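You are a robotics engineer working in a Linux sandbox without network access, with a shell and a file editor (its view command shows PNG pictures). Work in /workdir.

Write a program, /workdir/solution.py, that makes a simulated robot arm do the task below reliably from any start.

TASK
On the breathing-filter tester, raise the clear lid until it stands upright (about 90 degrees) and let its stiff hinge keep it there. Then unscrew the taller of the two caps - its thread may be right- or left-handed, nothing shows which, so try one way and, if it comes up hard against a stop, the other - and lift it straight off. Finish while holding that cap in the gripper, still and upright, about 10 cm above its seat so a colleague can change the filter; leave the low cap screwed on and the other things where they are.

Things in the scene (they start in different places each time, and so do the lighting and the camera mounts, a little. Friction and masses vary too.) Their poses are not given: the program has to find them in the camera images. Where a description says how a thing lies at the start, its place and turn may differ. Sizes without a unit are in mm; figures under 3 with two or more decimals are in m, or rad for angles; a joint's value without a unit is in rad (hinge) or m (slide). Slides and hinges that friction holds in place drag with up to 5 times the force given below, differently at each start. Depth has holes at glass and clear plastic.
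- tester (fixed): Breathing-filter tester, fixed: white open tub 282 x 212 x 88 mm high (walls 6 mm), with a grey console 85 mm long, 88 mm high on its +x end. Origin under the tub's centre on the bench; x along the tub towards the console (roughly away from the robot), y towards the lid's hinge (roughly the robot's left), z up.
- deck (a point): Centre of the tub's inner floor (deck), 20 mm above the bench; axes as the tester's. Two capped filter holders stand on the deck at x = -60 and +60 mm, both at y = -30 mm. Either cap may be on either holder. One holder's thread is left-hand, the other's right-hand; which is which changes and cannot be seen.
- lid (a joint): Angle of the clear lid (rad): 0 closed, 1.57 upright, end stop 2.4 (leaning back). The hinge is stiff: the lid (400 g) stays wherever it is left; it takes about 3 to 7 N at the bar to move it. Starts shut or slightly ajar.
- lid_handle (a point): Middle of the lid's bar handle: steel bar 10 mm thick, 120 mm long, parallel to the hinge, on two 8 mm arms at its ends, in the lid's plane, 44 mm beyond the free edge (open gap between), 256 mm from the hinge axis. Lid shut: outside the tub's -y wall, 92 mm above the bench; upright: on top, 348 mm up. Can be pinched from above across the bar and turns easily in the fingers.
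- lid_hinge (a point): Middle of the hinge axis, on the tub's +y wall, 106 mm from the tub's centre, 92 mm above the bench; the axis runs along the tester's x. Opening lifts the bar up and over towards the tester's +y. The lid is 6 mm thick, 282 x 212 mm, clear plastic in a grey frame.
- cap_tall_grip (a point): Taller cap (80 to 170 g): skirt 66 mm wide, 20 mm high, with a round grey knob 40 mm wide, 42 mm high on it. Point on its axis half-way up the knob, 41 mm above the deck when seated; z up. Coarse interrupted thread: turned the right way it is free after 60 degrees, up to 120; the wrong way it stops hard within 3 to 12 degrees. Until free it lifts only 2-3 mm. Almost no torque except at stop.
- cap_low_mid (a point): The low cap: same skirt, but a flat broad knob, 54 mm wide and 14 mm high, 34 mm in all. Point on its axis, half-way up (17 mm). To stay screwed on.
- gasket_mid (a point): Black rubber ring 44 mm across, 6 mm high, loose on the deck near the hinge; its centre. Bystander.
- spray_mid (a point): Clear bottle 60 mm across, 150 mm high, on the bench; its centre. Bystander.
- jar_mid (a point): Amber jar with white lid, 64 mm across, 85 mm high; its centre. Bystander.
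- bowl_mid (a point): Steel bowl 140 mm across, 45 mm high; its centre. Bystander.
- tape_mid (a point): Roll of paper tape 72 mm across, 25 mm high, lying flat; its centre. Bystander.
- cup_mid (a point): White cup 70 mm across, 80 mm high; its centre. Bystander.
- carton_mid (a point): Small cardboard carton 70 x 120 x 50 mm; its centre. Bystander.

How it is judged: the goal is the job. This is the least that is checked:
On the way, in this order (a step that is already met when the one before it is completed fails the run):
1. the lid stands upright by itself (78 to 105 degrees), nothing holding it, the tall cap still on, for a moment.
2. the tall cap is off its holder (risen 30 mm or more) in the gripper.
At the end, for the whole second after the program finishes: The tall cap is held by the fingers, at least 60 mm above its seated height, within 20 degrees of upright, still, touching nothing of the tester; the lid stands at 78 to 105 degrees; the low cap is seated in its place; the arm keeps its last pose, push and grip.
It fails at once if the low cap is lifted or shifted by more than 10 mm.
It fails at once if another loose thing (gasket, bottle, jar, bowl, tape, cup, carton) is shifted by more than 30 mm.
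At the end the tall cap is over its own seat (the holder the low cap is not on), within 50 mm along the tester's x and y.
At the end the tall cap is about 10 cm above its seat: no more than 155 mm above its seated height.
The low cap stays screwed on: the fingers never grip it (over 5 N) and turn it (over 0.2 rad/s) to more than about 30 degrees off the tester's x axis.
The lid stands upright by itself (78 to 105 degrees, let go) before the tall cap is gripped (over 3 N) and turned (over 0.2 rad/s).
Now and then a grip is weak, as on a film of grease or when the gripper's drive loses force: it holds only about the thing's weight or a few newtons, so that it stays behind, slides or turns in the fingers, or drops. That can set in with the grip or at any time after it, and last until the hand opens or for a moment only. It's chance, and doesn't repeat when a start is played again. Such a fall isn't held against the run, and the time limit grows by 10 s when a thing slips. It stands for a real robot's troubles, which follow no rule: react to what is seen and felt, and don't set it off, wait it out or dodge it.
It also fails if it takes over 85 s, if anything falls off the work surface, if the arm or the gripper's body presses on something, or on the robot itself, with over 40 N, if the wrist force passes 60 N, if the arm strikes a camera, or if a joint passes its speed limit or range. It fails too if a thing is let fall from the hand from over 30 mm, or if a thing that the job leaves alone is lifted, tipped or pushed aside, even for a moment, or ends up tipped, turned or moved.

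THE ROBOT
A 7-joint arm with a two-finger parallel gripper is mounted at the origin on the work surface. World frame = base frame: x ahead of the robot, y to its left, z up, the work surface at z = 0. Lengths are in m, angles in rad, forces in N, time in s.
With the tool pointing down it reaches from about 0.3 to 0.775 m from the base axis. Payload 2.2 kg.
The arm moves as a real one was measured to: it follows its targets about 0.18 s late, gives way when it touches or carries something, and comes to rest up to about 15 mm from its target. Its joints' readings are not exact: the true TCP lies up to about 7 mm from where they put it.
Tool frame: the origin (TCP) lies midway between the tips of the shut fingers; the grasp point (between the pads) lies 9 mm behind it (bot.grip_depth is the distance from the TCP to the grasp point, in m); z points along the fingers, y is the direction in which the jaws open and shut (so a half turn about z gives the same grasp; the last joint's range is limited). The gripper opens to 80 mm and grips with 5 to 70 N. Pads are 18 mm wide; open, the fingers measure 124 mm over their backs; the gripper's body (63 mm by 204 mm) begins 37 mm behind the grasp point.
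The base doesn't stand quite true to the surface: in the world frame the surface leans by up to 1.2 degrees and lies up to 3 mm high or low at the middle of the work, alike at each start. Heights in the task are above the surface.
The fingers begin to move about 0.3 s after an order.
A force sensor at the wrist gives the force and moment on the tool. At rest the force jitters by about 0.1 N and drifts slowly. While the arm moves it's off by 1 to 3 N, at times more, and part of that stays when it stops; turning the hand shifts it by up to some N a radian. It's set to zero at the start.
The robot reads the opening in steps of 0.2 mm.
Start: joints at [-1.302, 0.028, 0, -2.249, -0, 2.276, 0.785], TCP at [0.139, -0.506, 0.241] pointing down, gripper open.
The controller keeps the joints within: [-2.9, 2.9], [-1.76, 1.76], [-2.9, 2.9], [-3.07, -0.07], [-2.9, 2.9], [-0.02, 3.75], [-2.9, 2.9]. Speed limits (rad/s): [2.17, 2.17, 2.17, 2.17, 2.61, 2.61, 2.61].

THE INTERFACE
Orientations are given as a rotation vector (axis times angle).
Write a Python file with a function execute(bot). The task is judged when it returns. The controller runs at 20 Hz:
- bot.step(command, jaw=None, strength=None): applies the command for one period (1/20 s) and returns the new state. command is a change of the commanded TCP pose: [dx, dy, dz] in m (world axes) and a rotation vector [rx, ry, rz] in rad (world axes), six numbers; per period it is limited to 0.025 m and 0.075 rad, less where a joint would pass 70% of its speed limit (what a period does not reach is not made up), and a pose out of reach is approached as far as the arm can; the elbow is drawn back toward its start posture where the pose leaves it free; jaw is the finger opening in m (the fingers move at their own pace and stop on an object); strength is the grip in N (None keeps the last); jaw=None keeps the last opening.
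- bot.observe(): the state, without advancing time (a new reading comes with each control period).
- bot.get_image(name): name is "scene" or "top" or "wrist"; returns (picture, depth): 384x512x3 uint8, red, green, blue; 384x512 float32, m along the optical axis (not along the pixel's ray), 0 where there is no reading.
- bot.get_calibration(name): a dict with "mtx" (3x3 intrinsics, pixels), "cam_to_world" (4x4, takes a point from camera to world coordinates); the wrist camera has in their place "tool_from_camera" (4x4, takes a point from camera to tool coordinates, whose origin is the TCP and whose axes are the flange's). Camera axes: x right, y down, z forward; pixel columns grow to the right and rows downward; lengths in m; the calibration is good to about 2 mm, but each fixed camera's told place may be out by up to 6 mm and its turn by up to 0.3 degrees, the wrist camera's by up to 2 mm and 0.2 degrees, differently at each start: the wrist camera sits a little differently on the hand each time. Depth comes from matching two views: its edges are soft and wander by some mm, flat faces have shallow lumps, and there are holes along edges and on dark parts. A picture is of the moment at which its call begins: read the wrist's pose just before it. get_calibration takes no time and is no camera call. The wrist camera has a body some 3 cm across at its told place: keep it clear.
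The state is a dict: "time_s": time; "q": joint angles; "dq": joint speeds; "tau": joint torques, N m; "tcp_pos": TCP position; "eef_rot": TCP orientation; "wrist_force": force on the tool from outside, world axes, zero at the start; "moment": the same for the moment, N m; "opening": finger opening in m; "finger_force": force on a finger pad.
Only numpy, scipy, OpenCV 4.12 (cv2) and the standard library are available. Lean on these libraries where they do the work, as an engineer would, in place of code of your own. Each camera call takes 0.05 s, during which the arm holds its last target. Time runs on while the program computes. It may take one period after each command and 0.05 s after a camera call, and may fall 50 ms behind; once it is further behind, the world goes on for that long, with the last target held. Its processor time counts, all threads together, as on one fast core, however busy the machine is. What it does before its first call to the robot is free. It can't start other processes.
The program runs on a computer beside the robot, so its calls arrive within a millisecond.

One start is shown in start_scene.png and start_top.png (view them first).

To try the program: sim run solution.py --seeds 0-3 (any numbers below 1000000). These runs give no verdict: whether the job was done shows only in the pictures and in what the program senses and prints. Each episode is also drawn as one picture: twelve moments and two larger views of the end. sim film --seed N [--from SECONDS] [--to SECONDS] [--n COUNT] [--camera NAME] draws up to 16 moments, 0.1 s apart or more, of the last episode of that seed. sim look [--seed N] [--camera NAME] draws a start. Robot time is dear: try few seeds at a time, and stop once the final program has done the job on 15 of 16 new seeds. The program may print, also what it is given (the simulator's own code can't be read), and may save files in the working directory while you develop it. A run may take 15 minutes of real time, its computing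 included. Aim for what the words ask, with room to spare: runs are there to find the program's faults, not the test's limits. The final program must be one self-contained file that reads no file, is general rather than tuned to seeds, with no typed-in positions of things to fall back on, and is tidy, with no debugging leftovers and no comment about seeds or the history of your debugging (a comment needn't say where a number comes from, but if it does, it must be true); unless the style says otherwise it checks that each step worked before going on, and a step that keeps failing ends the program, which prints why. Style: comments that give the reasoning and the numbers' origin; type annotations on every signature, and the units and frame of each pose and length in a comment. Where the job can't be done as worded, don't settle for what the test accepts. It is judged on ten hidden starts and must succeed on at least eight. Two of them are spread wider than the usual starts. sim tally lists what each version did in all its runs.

```bash
cd /workdir; ls -la; sim --help; nproc; python3 -V
```

View /workdir/start_scene.png

View /workdir/start_top.png

```text
total 596
drwxr-xr-x  3 agent agent   4096 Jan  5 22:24 .
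drwxr-xr-x 23 root  root    4096 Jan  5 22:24 ..
drwxr-xr-x  2 agent agent   4096 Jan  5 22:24 pics
-rw-r--r--  1 agent agent 327218 Jan  1  1970 start_scene.png
-rw-r--r--  1 agent agent 269789 Jan  1  1970 start_top.png
usage: sim [-h] {run,look,film,tally} ...

positional arguments:
  {run,look,film,tally}

options:
  -h, --help            show this help message and exit
4
Python 3.13.15
```

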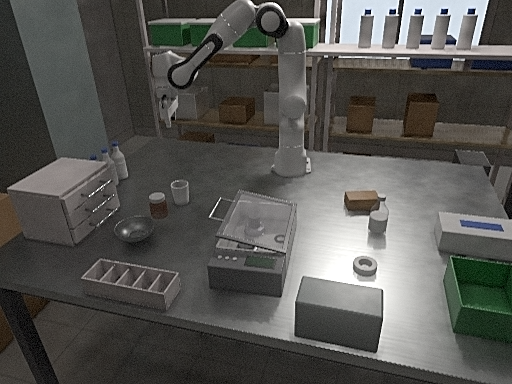

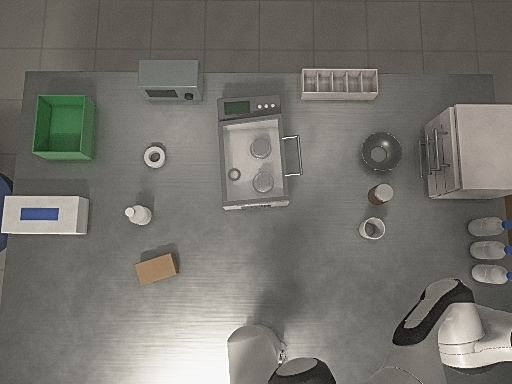

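```bash
cd /workdir; for c in run look film tally; do sim $c --help; done; ls pics; python3 -c "import numpy,scipy,cv2;print(numpy.__version__,scipy.__version__,cv2.__version__)"; python3 -c "import matplotlib"
cat > grab.py <<'E'
import numpy as np, pickle, time, os
def execute(bot):
    d={'s':bot.observe()}
    for n in ('scene','top','wrist'):
        d[n]=bot.get_image(n); d[n+'_c']=bot.get_calibration(n)
    print(d['s'], d['scene_c'], d['top_c'], d['wrist_c'], bot.grip_depth)
    os.makedirs('data',exist_ok=True)
    fn='data/g%d.pk'%int(time.time()*1000); print(fn)
    pickle.dump(d,open(fn,'wb'))
E
sim run grab.py --seeds 0-5
```

```text
usage: sim run [-h] [--seeds SEEDS] [--film] program

positional arguments:
  program

options:
  -h, --help     show this help message and exit
  --seeds SEEDS
  --film
usage: sim look [-h] [--seed SEED] [--camera CAMERA]

options:
  -h, --help       show this help message and exit
  --seed SEED
  --camera CAMERA
usage: sim film [-h] [--seed SEED] [--from START] [--to STOP] [--n N]
                [--camera CAMERA]

options:
  -h, --help       show this help message and exit
  --seed SEED
  --from START
  --to STOP
  --n N
  --camera CAMERA
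usage: sim tally [-h] [program]

positional arguments:
  program

options:
  -h, --help  show this help message and exit
2.3.5 1.16.1 4.12.0
seed 0: ran (1.45 s)
  peaks (forces smoothed over 0.04 s; joint_speed as a share of its limit): {'wrist_N': 0.09, 'joint_speed': 0.0}
  printed:
    {'time_s': 0.0, 'q': array([-1.30210176e+00,  2.64050572e-02,  1.03911114e-04, -2.24829623e+00,
            9.11373750e-08,  2.27640169e+00,  7.85403811e-01]), 'dq': array([-2.00935188e-03, -8.28158608e-04, -1.99923600e-03,  9.98766044e-06,
            7.83680733e-04,  2.59232258e-03,  5.33091127e-05]), 'tau': array([  0.25516741, -28.76873823,   0.28215778,  20.7748515 ,
             0.47462416,   2.22858055,   0.1303531 ]), 'tcp_pos': array([ 0.13950904, -0.50644832,  0.2420285 ]), 'eef_rot': array([ 2.49824554e+00, -1.90313163e+00,  2.12669665e-03]), 'wrist_force': array([0., 0., 0.]), 'moment': array([-0.00313207, -0.00202594, -0.00471114]), 'finger_force': 0.0, 'opening': 0.080484} {'mtx': array([[388.91370773,   0.        , 256.56594963],
           [  0.        , 388.91370773, 193.09097127],
           [  0.        ,   0.        ,   1.        ]]), 'cam_to_world': array([[-0.27826312,  0.46927725, -0.83806235,  1.61449552],
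           [ 0.96038789,  0.14955326, -0.23513595,  0.30727862],
           [ 0.014991  , -0.8702946 , -0.49230334,  0.78360416],
           [ 0.        ,  0.        ,  0.        ,  1.        ]])} {'mtx': array([[372.20541918,   0.        , 256.47330505],
           [  0.        , 372.20541918, 194.57747203],
           [  0.        ,   0.        ,   1.        ]]), 'cam_to_world': array([[ 0.01091176, -0.98715596,  0.15938645,  0.29303148],
           [-0.9999333 , -0.01016874,  0.00547661, -0.01695497],
           [-0.00378551, -0.15943558, -0.98720108,  1.25865349],
           [ 0.        ,  0.        ,  0.        ,  1.        ]])} {'mtx': array([[382.51080322,   0.        , 257.92075498],
           [  0.        , 382.51080322, 195.23559272],
           [  0.        ,   0.        ,   1.        ]]), 'tool_from_camera': array([[-2.64032388e-04, -9.35853373e-01, -3.52389550e-01,
             7.73996280e-02],
           [ 9.99999851e-01, -4.15354628e-04,  3.53809246e-04,
             8.94393724e-03],
           [-4.77480207e-04, -3.52389404e-01,  9.35853343e-01,
            -9.20492872e-02],
           [ 0.00000000e+00,  0.00000000e+00,  0.00000000e+00,
             1.00000000e+00]])} 0.0088
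    data/g1799188423939.pk
seed 1: ran (1.45 s)
  peaks (forces smoothed over 0.04 s; joint_speed as a share of its limit): {'wrist_N': 0.09, 'joint_speed': 0.0}
  printed:
    {'time_s': 0.0, 'q': array([-1.30209938e+00,  2.64072392e-02,  1.00590759e-04, -2.24829860e+00,
            7.63707888e-07,  2.27640798e+00,  7.85399105e-01]), 'dq': array([-1.71548794e-03, -8.18494161e-05,  1.83478985e-03,  1.74847232e-03,
            1.03593552e-03,  1.06693931e-03,  6.29042135e-04]), 'tau': array([  0.25579575, -28.76406277,   0.28440544,  20.7804171 ,
             0.47878899,   2.23037625,   0.1302799 ]), 'tcp_pos': array([ 0.13950869, -0.50644865,  0.24202688]), 'eef_rot': array([ 2.49824813e+00, -1.90312703e+00,  2.12927650e-03]), 'wrist_force': array([0., 0., 0.]), 'moment': array([ 0.004649  , -0.01063669,  0.00314697]), 'finger_force': 0.0, 'opening': 0.080484} {'mtx': array([[388.91370773,   0.        , 256.56594963],
           [  0.        , 388.91370773, 193.09097127],
           [  0.        ,   0.        ,   1.        ]]), 'cam_to_world': array([[-0.29230869,  0.49028301, -0.82108355,  1.59865236],
           [ 0.95626576,  0.14037304, -0.2566149 ,  0.32802431],
           [-0.01055594, -0.86018485, -0.50987311,  0.78429744],
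           [ 0.        ,  0.        ,  0.        ,  1.        ]])} {'mtx': array([[372.20541918,   0.        , 256.47330505],
           [  0.        , 372.20541918, 194.57747203],
           [  0.        ,   0.        ,   1.        ]]), 'cam_to_world': array([[ 0.01440118, -0.98625404,  0.16460735,  0.29219963],
           [-0.99964564, -0.01788705, -0.01971413,  0.00379705],
           [ 0.02238748, -0.16426512, -0.98616214,  1.24063621],
           [ 0.        ,  0.        ,  0.        ,  1.        ]])} {'mtx': array([[382.51080322,   0.        , 257.92075498],
           [  0.        , 382.51080322, 195.23559272],
           [  0.        ,   0.        ,   1.        ]]), 'tool_from_camera': array([[-2.64032388e-04, -9.35853373e-01, -3.52389550e-01,
             7.73998111e-02],
           [ 9.99999851e-01, -4.15354628e-04,  3.53809246e-04,
             8.94384985e-03],
           [-4.77480207e-04, -3.52389404e-01,  9.35853343e-01,
            -9.20508726e-02],
           [ 0.00000000e+00,  0.00000000e+00,  0.00000000e+00,
             1.00000000e+00]])} 0.0088
    data/g1799188423622.pk
seed 2: ran (1.45 s)
  peaks (forces smoothed over 0.04 s; joint_speed as a share of its limit): {'wrist_N': 0.09, 'joint_speed': 0.0}
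  printed:
    {'time_s': 0.0, 'q': array([-1.30209617e+00,  2.64073207e-02,  1.02122048e-04, -2.24829645e+00,
           -1.82663694e-06,  2.27640989e+00,  7.85400692e-01]), 'dq': array([ 1.25293988e-03,  7.19947898e-04,  8.69364947e-04, -1.45505785e-03,
            7.87859597e-04,  4.15598021e-05,  7.84985882e-06]), 'tau': array([  0.25508306, -28.76835431,   0.27741761,  20.7748005 ,
             0.47590505,   2.22889787,   0.12529586]), 'tcp_pos': array([ 0.13951116, -0.5064493 ,  0.24202794]), 'eef_rot': array([ 2.49824958e+00, -1.90311861e+00,  2.13240694e-03]), 'wrist_force': array([0., 0., 0.]), 'moment': array([ 0.00117083,  0.00610831, -0.00332682]), 'finger_force': 0.0, 'opening': 0.080484} {'mtx': array([[388.91370773,   0.        , 256.56594963],
           [  0.        , 388.91370773, 193.09097127],
           [  0.        ,   0.        ,   1.        ]]), 'cam_to_world': array([[-0.29860952,  0.4612745 , -0.83549877,  1.58696075],
           [ 0.95406201,  0.16671053, -0.24894433,  0.33353885],
           [ 0.02445478, -0.87145478, -0.48986582,  0.77853212],
           [ 0.        ,  0.        ,  0.        ,  1.        ]])} {'mtx': array([[372.20541918,   0.        , 256.47330505],
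           [  0.        , 372.20541918, 194.57747203],
           [  0.        ,   0.        ,   1.        ]]), 'cam_to_world': array([[ 0.00197745, -0.98729673,  0.15887497,  0.29003126],
           [-0.99938594,  0.00360683,  0.03485291, -0.02486666],
           [-0.0349832 , -0.15884633, -0.98668334,  1.24178471],
           [ 0.        ,  0.        ,  0.        ,  1.        ]])} {'mtx': array([[382.51080322,   0.        , 257.92075498],
           [  0.        , 382.51080322, 195.23559272],
           [  0.        ,   0.        ,   1.        ]]), 'tool_from_camera': array([[-2.64032388e-04, -9.35853373e-01, -3.52389550e-01,
             7.73981564e-02],
           [ 9.99999851e-01, -4.15354628e-04,  3.53809246e-04,
             8.94136968e-03],
           [-4.77480207e-04, -3.52389404e-01,  9.35853343e-01,
            -9.20517545e-02],
           [ 0.00000000e+00,  0.00000000e+00,  0.00000000e+00,
             1.00000000e+00]])} 0.0088
    data/g1799188423611.pk
seed 3: ran (1.45 s)
  peaks (forces smoothed over 0.04 s; joint_speed as a share of its limit): {'wrist_N': 0.09, 'joint_speed': 0.0}
  printed:
    {'time_s': 0.0, 'q': array([-1.30209848e+00,  2.64068923e-02,  9.97440347e-05, -2.24829672e+00,
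            3.96812534e-06,  2.27640673e+00,  7.85401442e-01]), 'dq': array([ 0.00020397,  0.00111656, -0.00073152, -0.00098716, -0.00018574,
           -0.00168118, -0.00025421]), 'tau': array([  0.25982986, -28.76635773,   0.27985861,  20.77053063,
             0.47578349,   2.23161162,   0.13125569]), 'tcp_pos': array([ 0.13950919, -0.50644905,  0.24202777]), 'eef_rot': array([ 2.49824504e+00, -1.90313329e+00,  2.13279208e-03]), 'wrist_force': array([0., 0., 0.]), 'moment': array([-0.00309411, -0.00430137, -0.00657754]), 'finger_force': 0.0, 'opening': 0.080484} {'mtx': array([[388.91370773,   0.        , 256.56594963],
           [  0.        , 388.91370773, 193.09097127],
           [  0.        ,   0.        ,   1.        ]]), 'cam_to_world': array([[-0.30435604,  0.45679847, -0.8358843 ,  1.60397424],
           [ 0.95255344,  0.14876982, -0.26553623,  0.33332627],
           [ 0.00305782, -0.87704202, -0.48040394,  0.77903227],
           [ 0.        ,  0.        ,  0.        ,  1.        ]])} {'mtx': array([[372.20541918,   0.        , 256.47330505],
           [  0.        , 372.20541918, 194.57747203],
           [  0.        ,   0.        ,   1.        ]]), 'cam_to_world': array([[ 0.01476037, -0.99280692,  0.11881306,  0.31928339],
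           [-0.9998536 , -0.01362668,  0.0103486 , -0.02851969],
           [-0.00865514, -0.11894841, -0.99286271,  1.27437148],
           [ 0.        ,  0.        ,  0.        ,  1.        ]])} {'mtx': array([[382.51080322,   0.        , 257.92075498],
           [  0.        , 382.51080322, 195.23559272],
           [  0.        ,   0.        ,   1.        ]]), 'tool_from_camera': array([[-2.64032388e-04, -9.35853373e-01, -3.52389550e-01,
             7.73991673e-02],
           [ 9.99999851e-01, -4.15354628e-04,  3.53809246e-04,
             8.94304180e-03],
           [-4.77480207e-04, -3.52389404e-01,  9.35853343e-01,
            -9.20504751e-02],
           [ 0.00000000e+00,  0.00000000e+00,  0.00000000e+00,
             1.00000000e+00]])} 0.0088
    data/g1799188423569.pk
seed 4: ran (1.45 s)
  peaks (forces smoothed over 0.04 s; joint_speed as a share of its limit): {'wrist_N': 0.09, 'joint_speed': 0.0}
  printed:
    {'time_s': 0.0, 'q': array([-1.30209882e+00,  2.64073394e-02,  1.01449727e-04, -2.24829481e+00,
            1.26035927e-06,  2.27640657e+00,  7.85396276e-01]), 'dq': array([-0.0005808 , -0.00088828, -0.00125752,  0.00048393,  0.00058499,
           -0.000861  , -0.00025942]), 'tau': array([  0.25676093, -28.77213818,   0.27815005,  20.77565792,
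             0.47365657,   2.23505301,   0.12416324]), 'tcp_pos': array([ 0.13950979, -0.50644961,  0.24202835]), 'eef_rot': array([ 2.49825102e+00, -1.90312148e+00,  2.13249095e-03]), 'wrist_force': array([0., 0., 0.]), 'moment': array([ 0.01221724, -0.00877493,  0.01311992]), 'finger_force': 0.0, 'opening': 0.080484} {'mtx': array([[388.91370773,   0.        , 256.56594963],
           [  0.        , 388.91370773, 193.09097127],
           [  0.        ,   0.        ,   1.        ]]), 'cam_to_world': array([[-0.29182323,  0.43222198, -0.85324285,  1.62741187],
           [ 0.95614277,  0.15524071, -0.24837738,  0.32400038],
           [ 0.02510386, -0.88830428, -0.45856876,  0.77303212],
           [ 0.        ,  0.        ,  0.        ,  1.        ]])} {'mtx': array([[372.20541918,   0.        , 256.47330505],
           [  0.        , 372.20541918, 194.57747203],
           [  0.        ,   0.        ,   1.        ]]), 'cam_to_world': array([[-0.02709036, -0.98686691,  0.15924768,  0.30913965],
           [-0.9995959 ,  0.0281157 ,  0.0041887 , -0.02547793],
           [-0.00861105, -0.15906986, -0.98722978,  1.2641202 ],
           [ 0.        ,  0.        ,  0.        ,  1.        ]])} {'mtx': array([[382.51080322,   0.        , 257.92075498],
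           [  0.        , 382.51080322, 195.23559272],
           [  0.        ,   0.        ,   1.        ]]), 'tool_from_camera': array([[-2.64032388e-04, -9.35853373e-01, -3.52389550e-01,
             7.74004520e-02],
           [ 9.99999851e-01, -4.15354628e-04,  3.53809246e-04,
             8.94471000e-03],
           [-4.77480207e-04, -3.52389404e-01,  9.35853343e-01,
            -9.20510164e-02],
           [ 0.00000000e+00,  0.00000000e+00,  0.00000000e+00,
             1.00000000e+00]])} 0.0088
    data/g1799188427807.pk
seed 5: ran (1.45 s)
  peaks (forces smoothed over 0.04 s; joint_speed as a share of its limit): {'wrist_N': 0.09, 'joint_speed': 0.0}
  printed:
    {'time_s': 0.0, 'q': array([-1.30209830e+00,  2.64048148e-02,  1.00830645e-04, -2.24830035e+00,
            1.71264611e-06,  2.27640358e+00,  7.85395555e-01]), 'dq': array([-9.85443166e-04, -1.77724067e-03,  2.76157925e-04, -2.13392776e-05,
            7.00055285e-04, -2.99298881e-03, -1.42455187e-03]), 'tau': array([  0.25871105, -28.77327376,   0.28243517,  20.76837854,
             0.47281288,   2.22773673,   0.13226109]), 'tcp_pos': array([ 0.13950907, -0.50644704,  0.24202701]), 'eef_rot': array([ 2.49825444e+00, -1.90312344e+00,  2.12530153e-03]), 'wrist_force': array([0., 0., 0.]), 'moment': array([-0.0010325 ,  0.00276367,  0.00443019]), 'finger_force': 0.0, 'opening': 0.080484} {'mtx': array([[388.91370773,   0.        , 256.56594963],
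           [  0.        , 388.91370773, 193.09097127],
           [  0.        ,   0.        ,   1.        ]]), 'cam_to_world': array([[-0.29880771,  0.45281819, -0.84004145,  1.62663233],
           [ 0.95429692,  0.14694427, -0.26023982,  0.32848111],
           [ 0.00559796, -0.87941064, -0.47603108,  0.7801429 ],
           [ 0.        ,  0.        ,  0.        ,  1.        ]])} {'mtx': array([[372.20541918,   0.        , 256.47330505],
           [  0.        , 372.20541918, 194.57747203],
           [  0.        ,   0.        ,   1.        ]]), 'cam_to_world': array([[-0.00684118, -0.98863833,  0.15015807,  0.29637177],
           [-0.99997537,  0.0065284 , -0.00257591, -0.0172825 ],
           [ 0.00156635, -0.15017199, -0.98865865,  1.27197497],
           [ 0.        ,  0.        ,  0.        ,  1.        ]])} {'mtx': array([[382.51080322,   0.        , 257.92075498],
           [  0.        , 382.51080322, 195.23559272],
           [  0.        ,   0.        ,   1.        ]]), 'tool_from_camera': array([[-2.64032388e-04, -9.35853373e-01, -3.52389550e-01,
             7.73979790e-02],
           [ 9.99999851e-01, -4.15354628e-04,  3.53809246e-04,
             8.94132269e-03],
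           [-4.77480207e-04, -3.52389404e-01,  9.35853343e-01,
            -9.20508246e-02],
           [ 0.00000000e+00,  0.00000000e+00,  0.00000000e+00,
             1.00000000e+00]])} 0.0088
    data/g1799188427875.pk
6 run
Traceback (most recent call last):
  File "<string>", line 1, in <module>
    import matplotlib
ModuleNotFoundError: No module named 'matplotlib'
```

```bash
cd /workdir; cat > v.py <<'E'
import numpy as np,pickle,glob,cv2
def cloud(d,K,T):
    v,u=np.indices(d.shape); p=np.stack([(u-K[0,2])/K[0,0]*d,(v-K[1,2])/K[1,1]*d,d],-1)
    return p@T[:3,:3].T+T[:3,3]
def hcol(P,d,lo=-.01,hi=.16):
    h=cv2.applyColorMap(np.clip((P[...,2]-lo)/(hi-lo)*255,0,255).astype(np.uint8),cv2.COLORMAP_TURBO);h[d==0]=0;return h
if __name__=='__main__':
  for cam,(r,c) in (('top',(70,170)),('scene',(150,170))):
    rows=[]
    for f in sorted(glob.glob('data/g*.pk')):
        D=pickle.load(open(f,'rb')); im,d=D[cam];C=D[cam+'_c'];P=cloud(d,C['mtx'],C['cam_to_world'])
        rows.append(np.hstack([cv2.resize(x[r:r+170,c:c+170],None,fx=2.5,fy=2.5,interpolation=cv2.INTER_NEAREST) for x in (im[...,::-1],hcol(P,d))]))
    cv2.imwrite(cam+'.png',np.vstack([np.hstack(rows[i:i+2]) for i in (0,2,4)]))
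E
python3 v.py
```

View /workdir/top.png

View /workdir/scene.png

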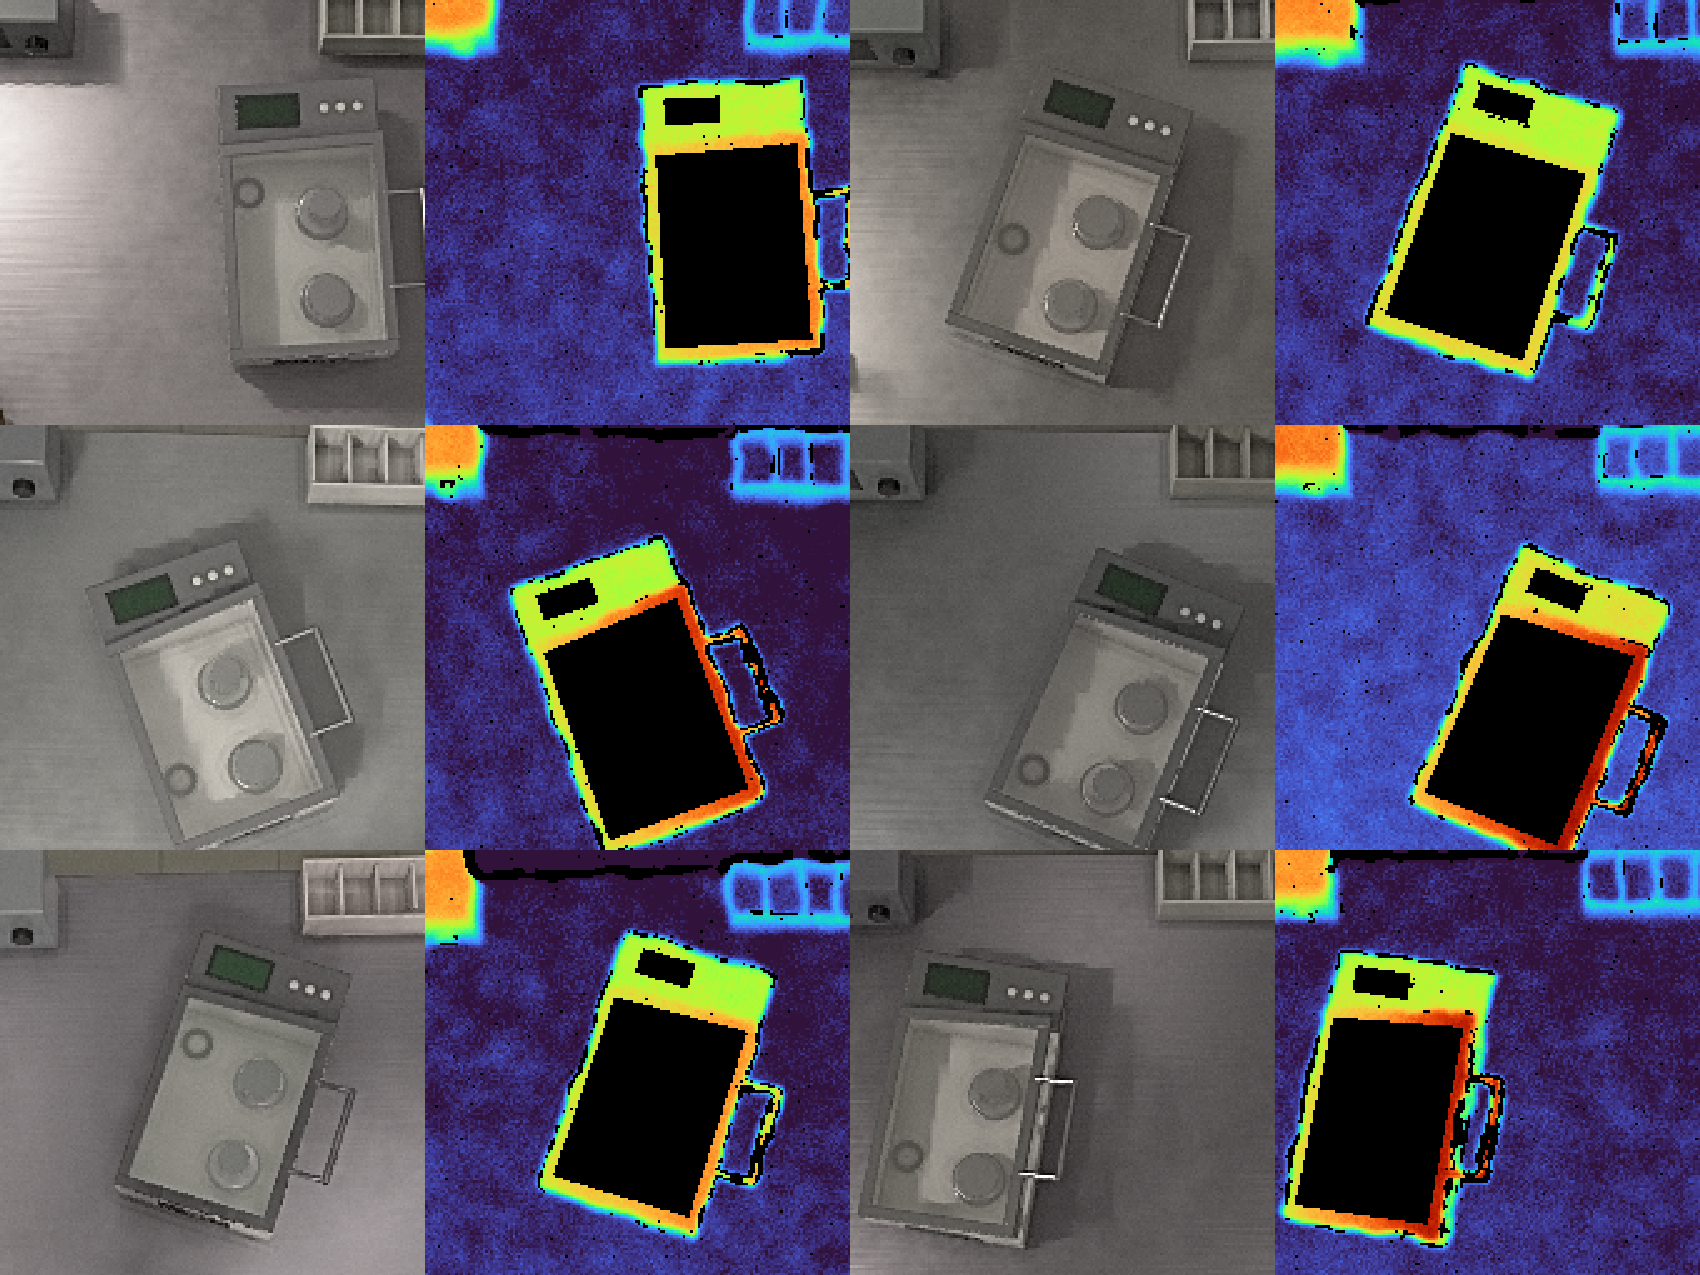

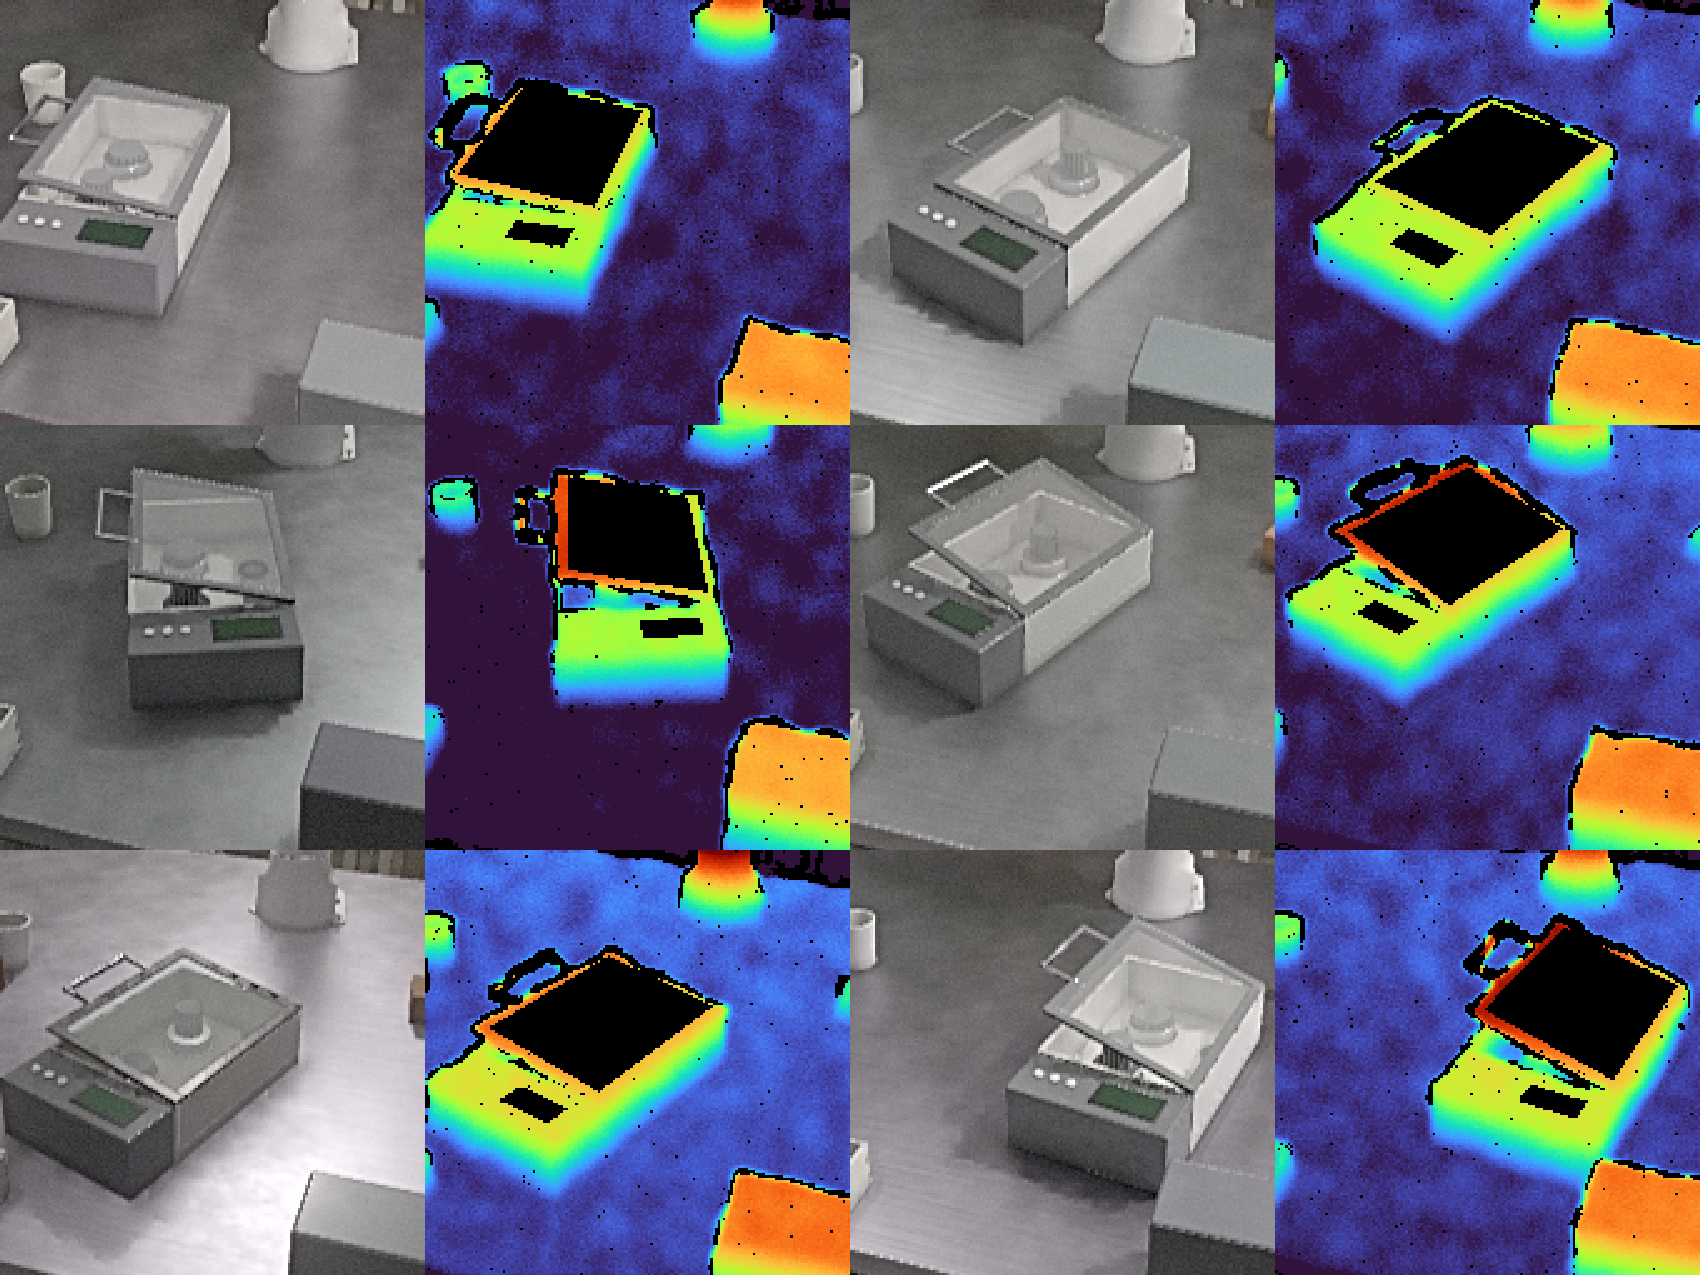

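```bash
cd /workdir; cat > m.py <<'E'
from v import *
def plane(P,th=(.02,.01,.005,.004)):
    m=np.ones(len(P),bool);A=np.c_[P[:,:2],np.ones(len(P))]
    for t in th:
        c=np.linalg.lstsq(A[m],P[m,2],rcond=None)[0];m=abs(A@c-P[:,2])<t
    return c
def coarse(d,K,T):
    P=cloud(d,K,T)
    b=plane(P[(d>0)&(abs(P[...,2])<.025)&(P[...,0]>.2)&(P[...,0]<.8)&(abs(P[...,1])<.5)][::5])
    h=cv2.morphologyEx((d==0).astype(np.uint8),cv2.MORPH_OPEN,np.ones((5,5),np.uint8))
    n,L,S,_=cv2.connectedComponentsWithStats(h)
    for i in range(1,n):
        if S[i,4]<2000: continue
        m=(L==i).astype(np.uint8)
        ring=(cv2.dilate(m,np.ones((3,3),np.uint8))>0)&(d>0)
        c=plane(P[ring])
        v,u=np.nonzero(m);r=np.c_[(u-K[0,2])/K[0,0],(v-K[1,2])/K[1,1],np.ones(len(u))]@T[:3,:3].T
        nn=np.array([-c[0],-c[1],1]);Q=T[:3,3]+r*((c[2]-nn@T[:3,3])/(r@nn))[:,None]
        R=cv2.minAreaRect((Q[:,:2]*1000).astype(np.float32))
        yaw=(R[2]+45)%90-45
        ce=Q.mean(0)
        print('bench',b.round(4),'ctr',ce.round(3),'h',round(ce[2]-b@[ce[0],ce[1],1],4),np.round(R[1],1),'yaw',round(yaw,1),'tilt',np.degrees(np.arctan(np.hypot(*(c-b)[:2]))).round(1),'bearing',np.degrees(np.arctan2(ce[1],ce[0])).round(1))
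    return ce,np.radians(yaw),np.arctan(np.hypot(*(c-b)[:2]))
if __name__=='__main__':
  for f in sorted(glob.glob('data/g*.pk')):
    D=pickle.load(open(f,'rb')); coarse(D['top'][1],D['top_c']['mtx'],D['top_c']['cam_to_world'])
E
python3 m.py
(sed '/^if __name__/,$d' v.py; sed '1d;/^if __name__/,$d' m.py; cat <<'E'
from scipy.spatial.transform import Rotation as Ro
import time
def execute(bot):
    s=bot.observe(); log=[];ims=[]
    cp=s['tcp_pos'].copy();cr=Ro.from_rotvec(s['eef_rot'])
    def go(p,r,T,jaw=None,hold=20):
        nonlocal cp,cr
        n=int(T*20);dp=p-cp;dr=(r*cr.inv()).as_rotvec();t=np.linspace(0,1,n+1);w=np.diff(3*t**2-2*t**3)
        for k in list(w)+[0]*hold:
            cp=cp+dp*k;cr=Ro.from_rotvec(dr*k)*cr
            s=bot.step(np.r_[dp*k,dr*k],jaw=jaw);log.append((cp,cr.as_rotvec(),s))
        print('err',((s['tcp_pos']-cp)*1000).round(1),np.degrees((Ro.from_rotvec(s['eef_rot'])*cr.inv()).as_rotvec()).round(2),s['q'].round(2),s['wrist_force'].round(1),s['moment'].round(2))
    def snap():
        for n in('wrist','top','scene'): ims.append((n,bot.observe(),bot.get_calibration(n),bot.get_image(n)))
    C=bot.get_calibration('top');ce,yaw,a=coarse(bot.get_image('top')[1],C['mtx'],C['cam_to_world'])
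    Z=Ro.from_euler('z',yaw);dn=Z*Ro.from_euler('x',np.pi);o=ce*[1,1,0]
    go(cp+[0.1,0,.1],cr,1,hold=0)
    go(o+Z.apply([.0,-.03,.38]),dn,2.5);snap()
    bar=o+Z.apply([0,.106-.256*np.cos(a),.092+.256*np.sin(a)])
    go(bar+[0,0,.12],dn,1.5,.035);snap()
    go(bar+[0,0,.04],dn,1);snap()
    for d in ([0,.003,0],[0,.006,0],[0,.009,0],[0,.012,0],[0,0,0],[0,0,.005],[0,0,.01],[0.005,0,.01],[0.01,0,.01]): go(bar+[0,0,.04]+d,dn,.2,hold=14)
    pickle.dump((log,ims),open('data/e%d.pk'%int(time.time()*1000),'wb'))
E
) > ex.py; sim run ex.py --seeds 0-1
```

```text
bench [-0.0116 -0.0011  0.0031] ctr [ 0.546 -0.13   0.104] h 0.1073 [252.5 181.4] yaw 3.8 tilt 6.9 bearing -13.4
bench [-0.0097  0.0057  0.0007] ctr [0.562 0.024 0.092] h 0.0968 [182.9 252.5] yaw -18.7 tilt 0.9 bearing 2.4
bench [-0.0114  0.0086 -0.0004] ctr [ 0.503 -0.021  0.115] h 0.1208 [251.8 177. ] yaw 20.6 tilt 14.3 bearing -2.4
bench [-0.0136  0.0037  0.0108] ctr [ 0.49  -0.056  0.125] h 0.1211 [175.7 251.7] yaw -22.4 tilt 14.6 bearing -6.5
bench [-0.0119  0.0049  0.0013] ctr [ 0.571 -0.033  0.101] h 0.1067 [180.5 251.3] yaw -19.4 tilt 7.2 bearing -3.3
bench [-0.0108  0.0045  0.0013] ctr [0.529 0.122 0.121] h 0.1247 [174.7 251.9] yaw -10.1 tilt 16.4 bearing 13.0
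seed 0: ran (18.9 s)
  peaks (forces smoothed over 0.04 s; joint_speed as a share of its limit): {'wrist_N': 1.09, 'joint_speed': 0.19}
  printed:
    bench [-0.0141  0.0032  0.0111] ctr [ 0.49  -0.056  0.125] h 0.1211 [176.8 251.3] yaw -22.4 tilt 14.9 bearing -6.5
    err [ -9.2   3.4 -11.9] [-0.76 -0.35  1.12] [-1.21 -0.    0.07 -2.04 -0.    2.06  0.93] [0.4 0.3 1. ] [ 0.03 -0.04 -0.  ]
    err [-3.1  1.5 -2.6] [ 0.33 -0.96  0.57] [-0.45 -0.25  0.25 -2.19  0.08  1.96  0.93] [-1.  -0.  -0.1] [-0.02  0.07  0.02]
    err [3.3 4.4 2.5] [ 0.59  0.18 -1.5 ] [-0.42 -0.16  0.03 -2.36  0.02  2.19  0.8 ] [-1.2  0.   0. ] [-0.02  0.04  0.02]
    err [2.9 2.7 1.3] [ 0.58  0.22 -1.62] [-0.42 -0.03  0.03 -2.45  0.01  2.41  0.8 ] [-1.  -0.3  0.1] [-0.02  0.03 -0.01]
    err [3.6 1.4 1.3] [ 0.57  0.23 -1.38] [-0.42 -0.03  0.03 -2.45  0.01  2.41  0.8 ] [-1.3 -0.3  0.2] [-0.03  0.03  0.01]
    err [4.1 0.9 0.9] [ 0.6   0.29 -1.08] [-0.42 -0.03  0.03 -2.45  0.01  2.41  0.8 ] [-1.2 -0.3  0.3] [-0.02  0.03  0.01]
    err [4.4 0.5 0.2] [ 0.62  0.36 -0.78] [-0.41 -0.03  0.03 -2.45  0.01  2.41  0.8 ] [-0.9 -0.3  0.2] [-0.02  0.03  0.01]
    err [ 4.7  0.1 -0.5] [ 0.64  0.4  -0.48] [-0.4  -0.03  0.03 -2.45  0.01  2.41  0.8 ] [-1.  -0.2 -0.1] [-0.01  0.02  0.  ]
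    err [ 2.   3.7 -0.3] [ 0.6   0.24 -1.5 ] [-0.4  -0.03  0.01 -2.45  0.01  2.41  0.8 ] [-1.1  0.   0.1] [-0.01  0.04  0.  ]
    err [ 2.   3.7 -5.3] [ 0.6   0.24 -1.5 ] [-0.4  -0.03  0.01 -2.45  0.01  2.41  0.8 ] [-1.3 -0.2  0.1] [-0.03  0.03  0.02]
    err [ 3.1  3.2 -6. ] [ 0.4  -0.23 -1.5 ] [-0.4  -0.04  0.01 -2.45  0.01  2.41  0.8 ] [-1.3 -0.2 -0.2] [-0.02  0.05 -0.  ]
    err [-0.9  2.8 -4.9] [ 0.35 -0.37 -1.5 ] [-0.4  -0.04  0.01 -2.45  0.01  2.41  0.8 ] [-1.3 -0.2 -0. ] [-0.02  0.06  0.02]
    err [-2.7  2.4 -2.2] [ 0.2  -0.73 -1.39] [-0.4  -0.04  0.01 -2.44  0.01  2.41  0.8 ] [-1.2 -0.4 -0. ] [-0.01  0.05  0.01]
seed 1: ran (18.9 s)
  peaks (forces smoothed over 0.04 s; joint_speed as a share of its limit): {'wrist_N': 1.09, 'joint_speed': 0.22}
  printed:
    bench [-0.0111  0.0087 -0.0005] ctr [ 0.503 -0.021  0.115] h 0.121 [252.1 177. ] yaw 20.6 tilt 14.1 bearing -2.4
    err [ -9.2   3.4 -11.9] [-0.76 -0.35  1.12] [-1.21 -0.    0.07 -2.04  0.    2.06  0.93] [-0.5 -0.1  1.8] [ 0.02 -0.07  0.01]
    err [-2.9  3.  -2.4] [ 0.28 -0.95 -1.34] [-0.36 -0.16  0.25 -2.1   0.05  1.96  0.32] [ 0.2  1.5 -0. ] [-0.03  0.04  0.01]
    err [-5.   4.8 -0.6] [ 0.48 -0.05 -1.57] [-0.33  0.11  0.06 -2.06  0.    2.16  0.18] [0.1 1.4 0. ] [-0.02  0.02  0.03]
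    err [2.8 2.6 1.2] [ 0.61  0.18 -1.59] [-0.3   0.24  0.04 -2.1   0.    2.33  0.18] [0.1 1.3 0.2] [-0.02  0.    0.03]
    err [3.4 2.  1.1] [ 0.55  0.2  -1.33] [-0.3   0.24  0.03 -2.1   0.    2.33  0.18] [0.2 1.5 0. ] [-0.02  0.01  0.02]
    err [4.1 1.5 1.1] [ 0.51  0.22 -1.07] [-0.29  0.24  0.03 -2.1   0.    2.33  0.18] [ 0.2  1.4 -0. ] [-0.02 -0.    0.02]
    err [4.4 1.1 0.7] [ 0.48  0.27 -0.8 ] [-0.28  0.24  0.03 -2.1   0.    2.33  0.18] [ 0.3  1.4 -0.2] [-0.02  0.02  0.03]
    err [4.7 0.7 0.2] [ 0.46  0.3  -0.53] [-0.27  0.24  0.02 -2.1   0.    2.33  0.18] [0.2 1.3 0.3] [-0.02 -0.01  0.01]
    err [2.3 2.9 0.3] [ 0.23  0.3  -1.39] [-0.27  0.24  0.01 -2.1   0.    2.33  0.18] [0.4 1.6 0.1] [0.01 0.01 0.04]
    err [ 2.4  2.9 -4.5] [ 0.22  0.28 -1.39] [-0.27  0.24  0.01 -2.1   0.    2.33  0.18] [ 0.3  1.7 -0. ] [-0.01  0.01  0.02]
    err [ 3.5  2.5 -4.5] [ 0.09 -0.21 -1.39] [-0.27  0.23  0.01 -2.1   0.    2.33  0.18] [ 0.4  1.4 -0.2] [-0.    0.02  0.02]
    err [-1.3  2.5 -4.3] [ 0.09 -0.23 -1.39] [-0.27  0.23  0.01 -2.1   0.    2.33  0.18] [-0.1  1.4 -0.1] [-0.    0.02  0.01]
    err [-3.3  2.  -1.2] [-0.02 -0.63 -1.36] [-0.27  0.23  0.01 -2.09  0.    2.33  0.18] [0.2 1.4 0.2] [-0.01  0.02  0.03]
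seed 0 drawn, picture: /workdir/pics/film_8_0.png
seed 1 drawn, picture: /workdir/pics/film_8_1.png
2 run
```

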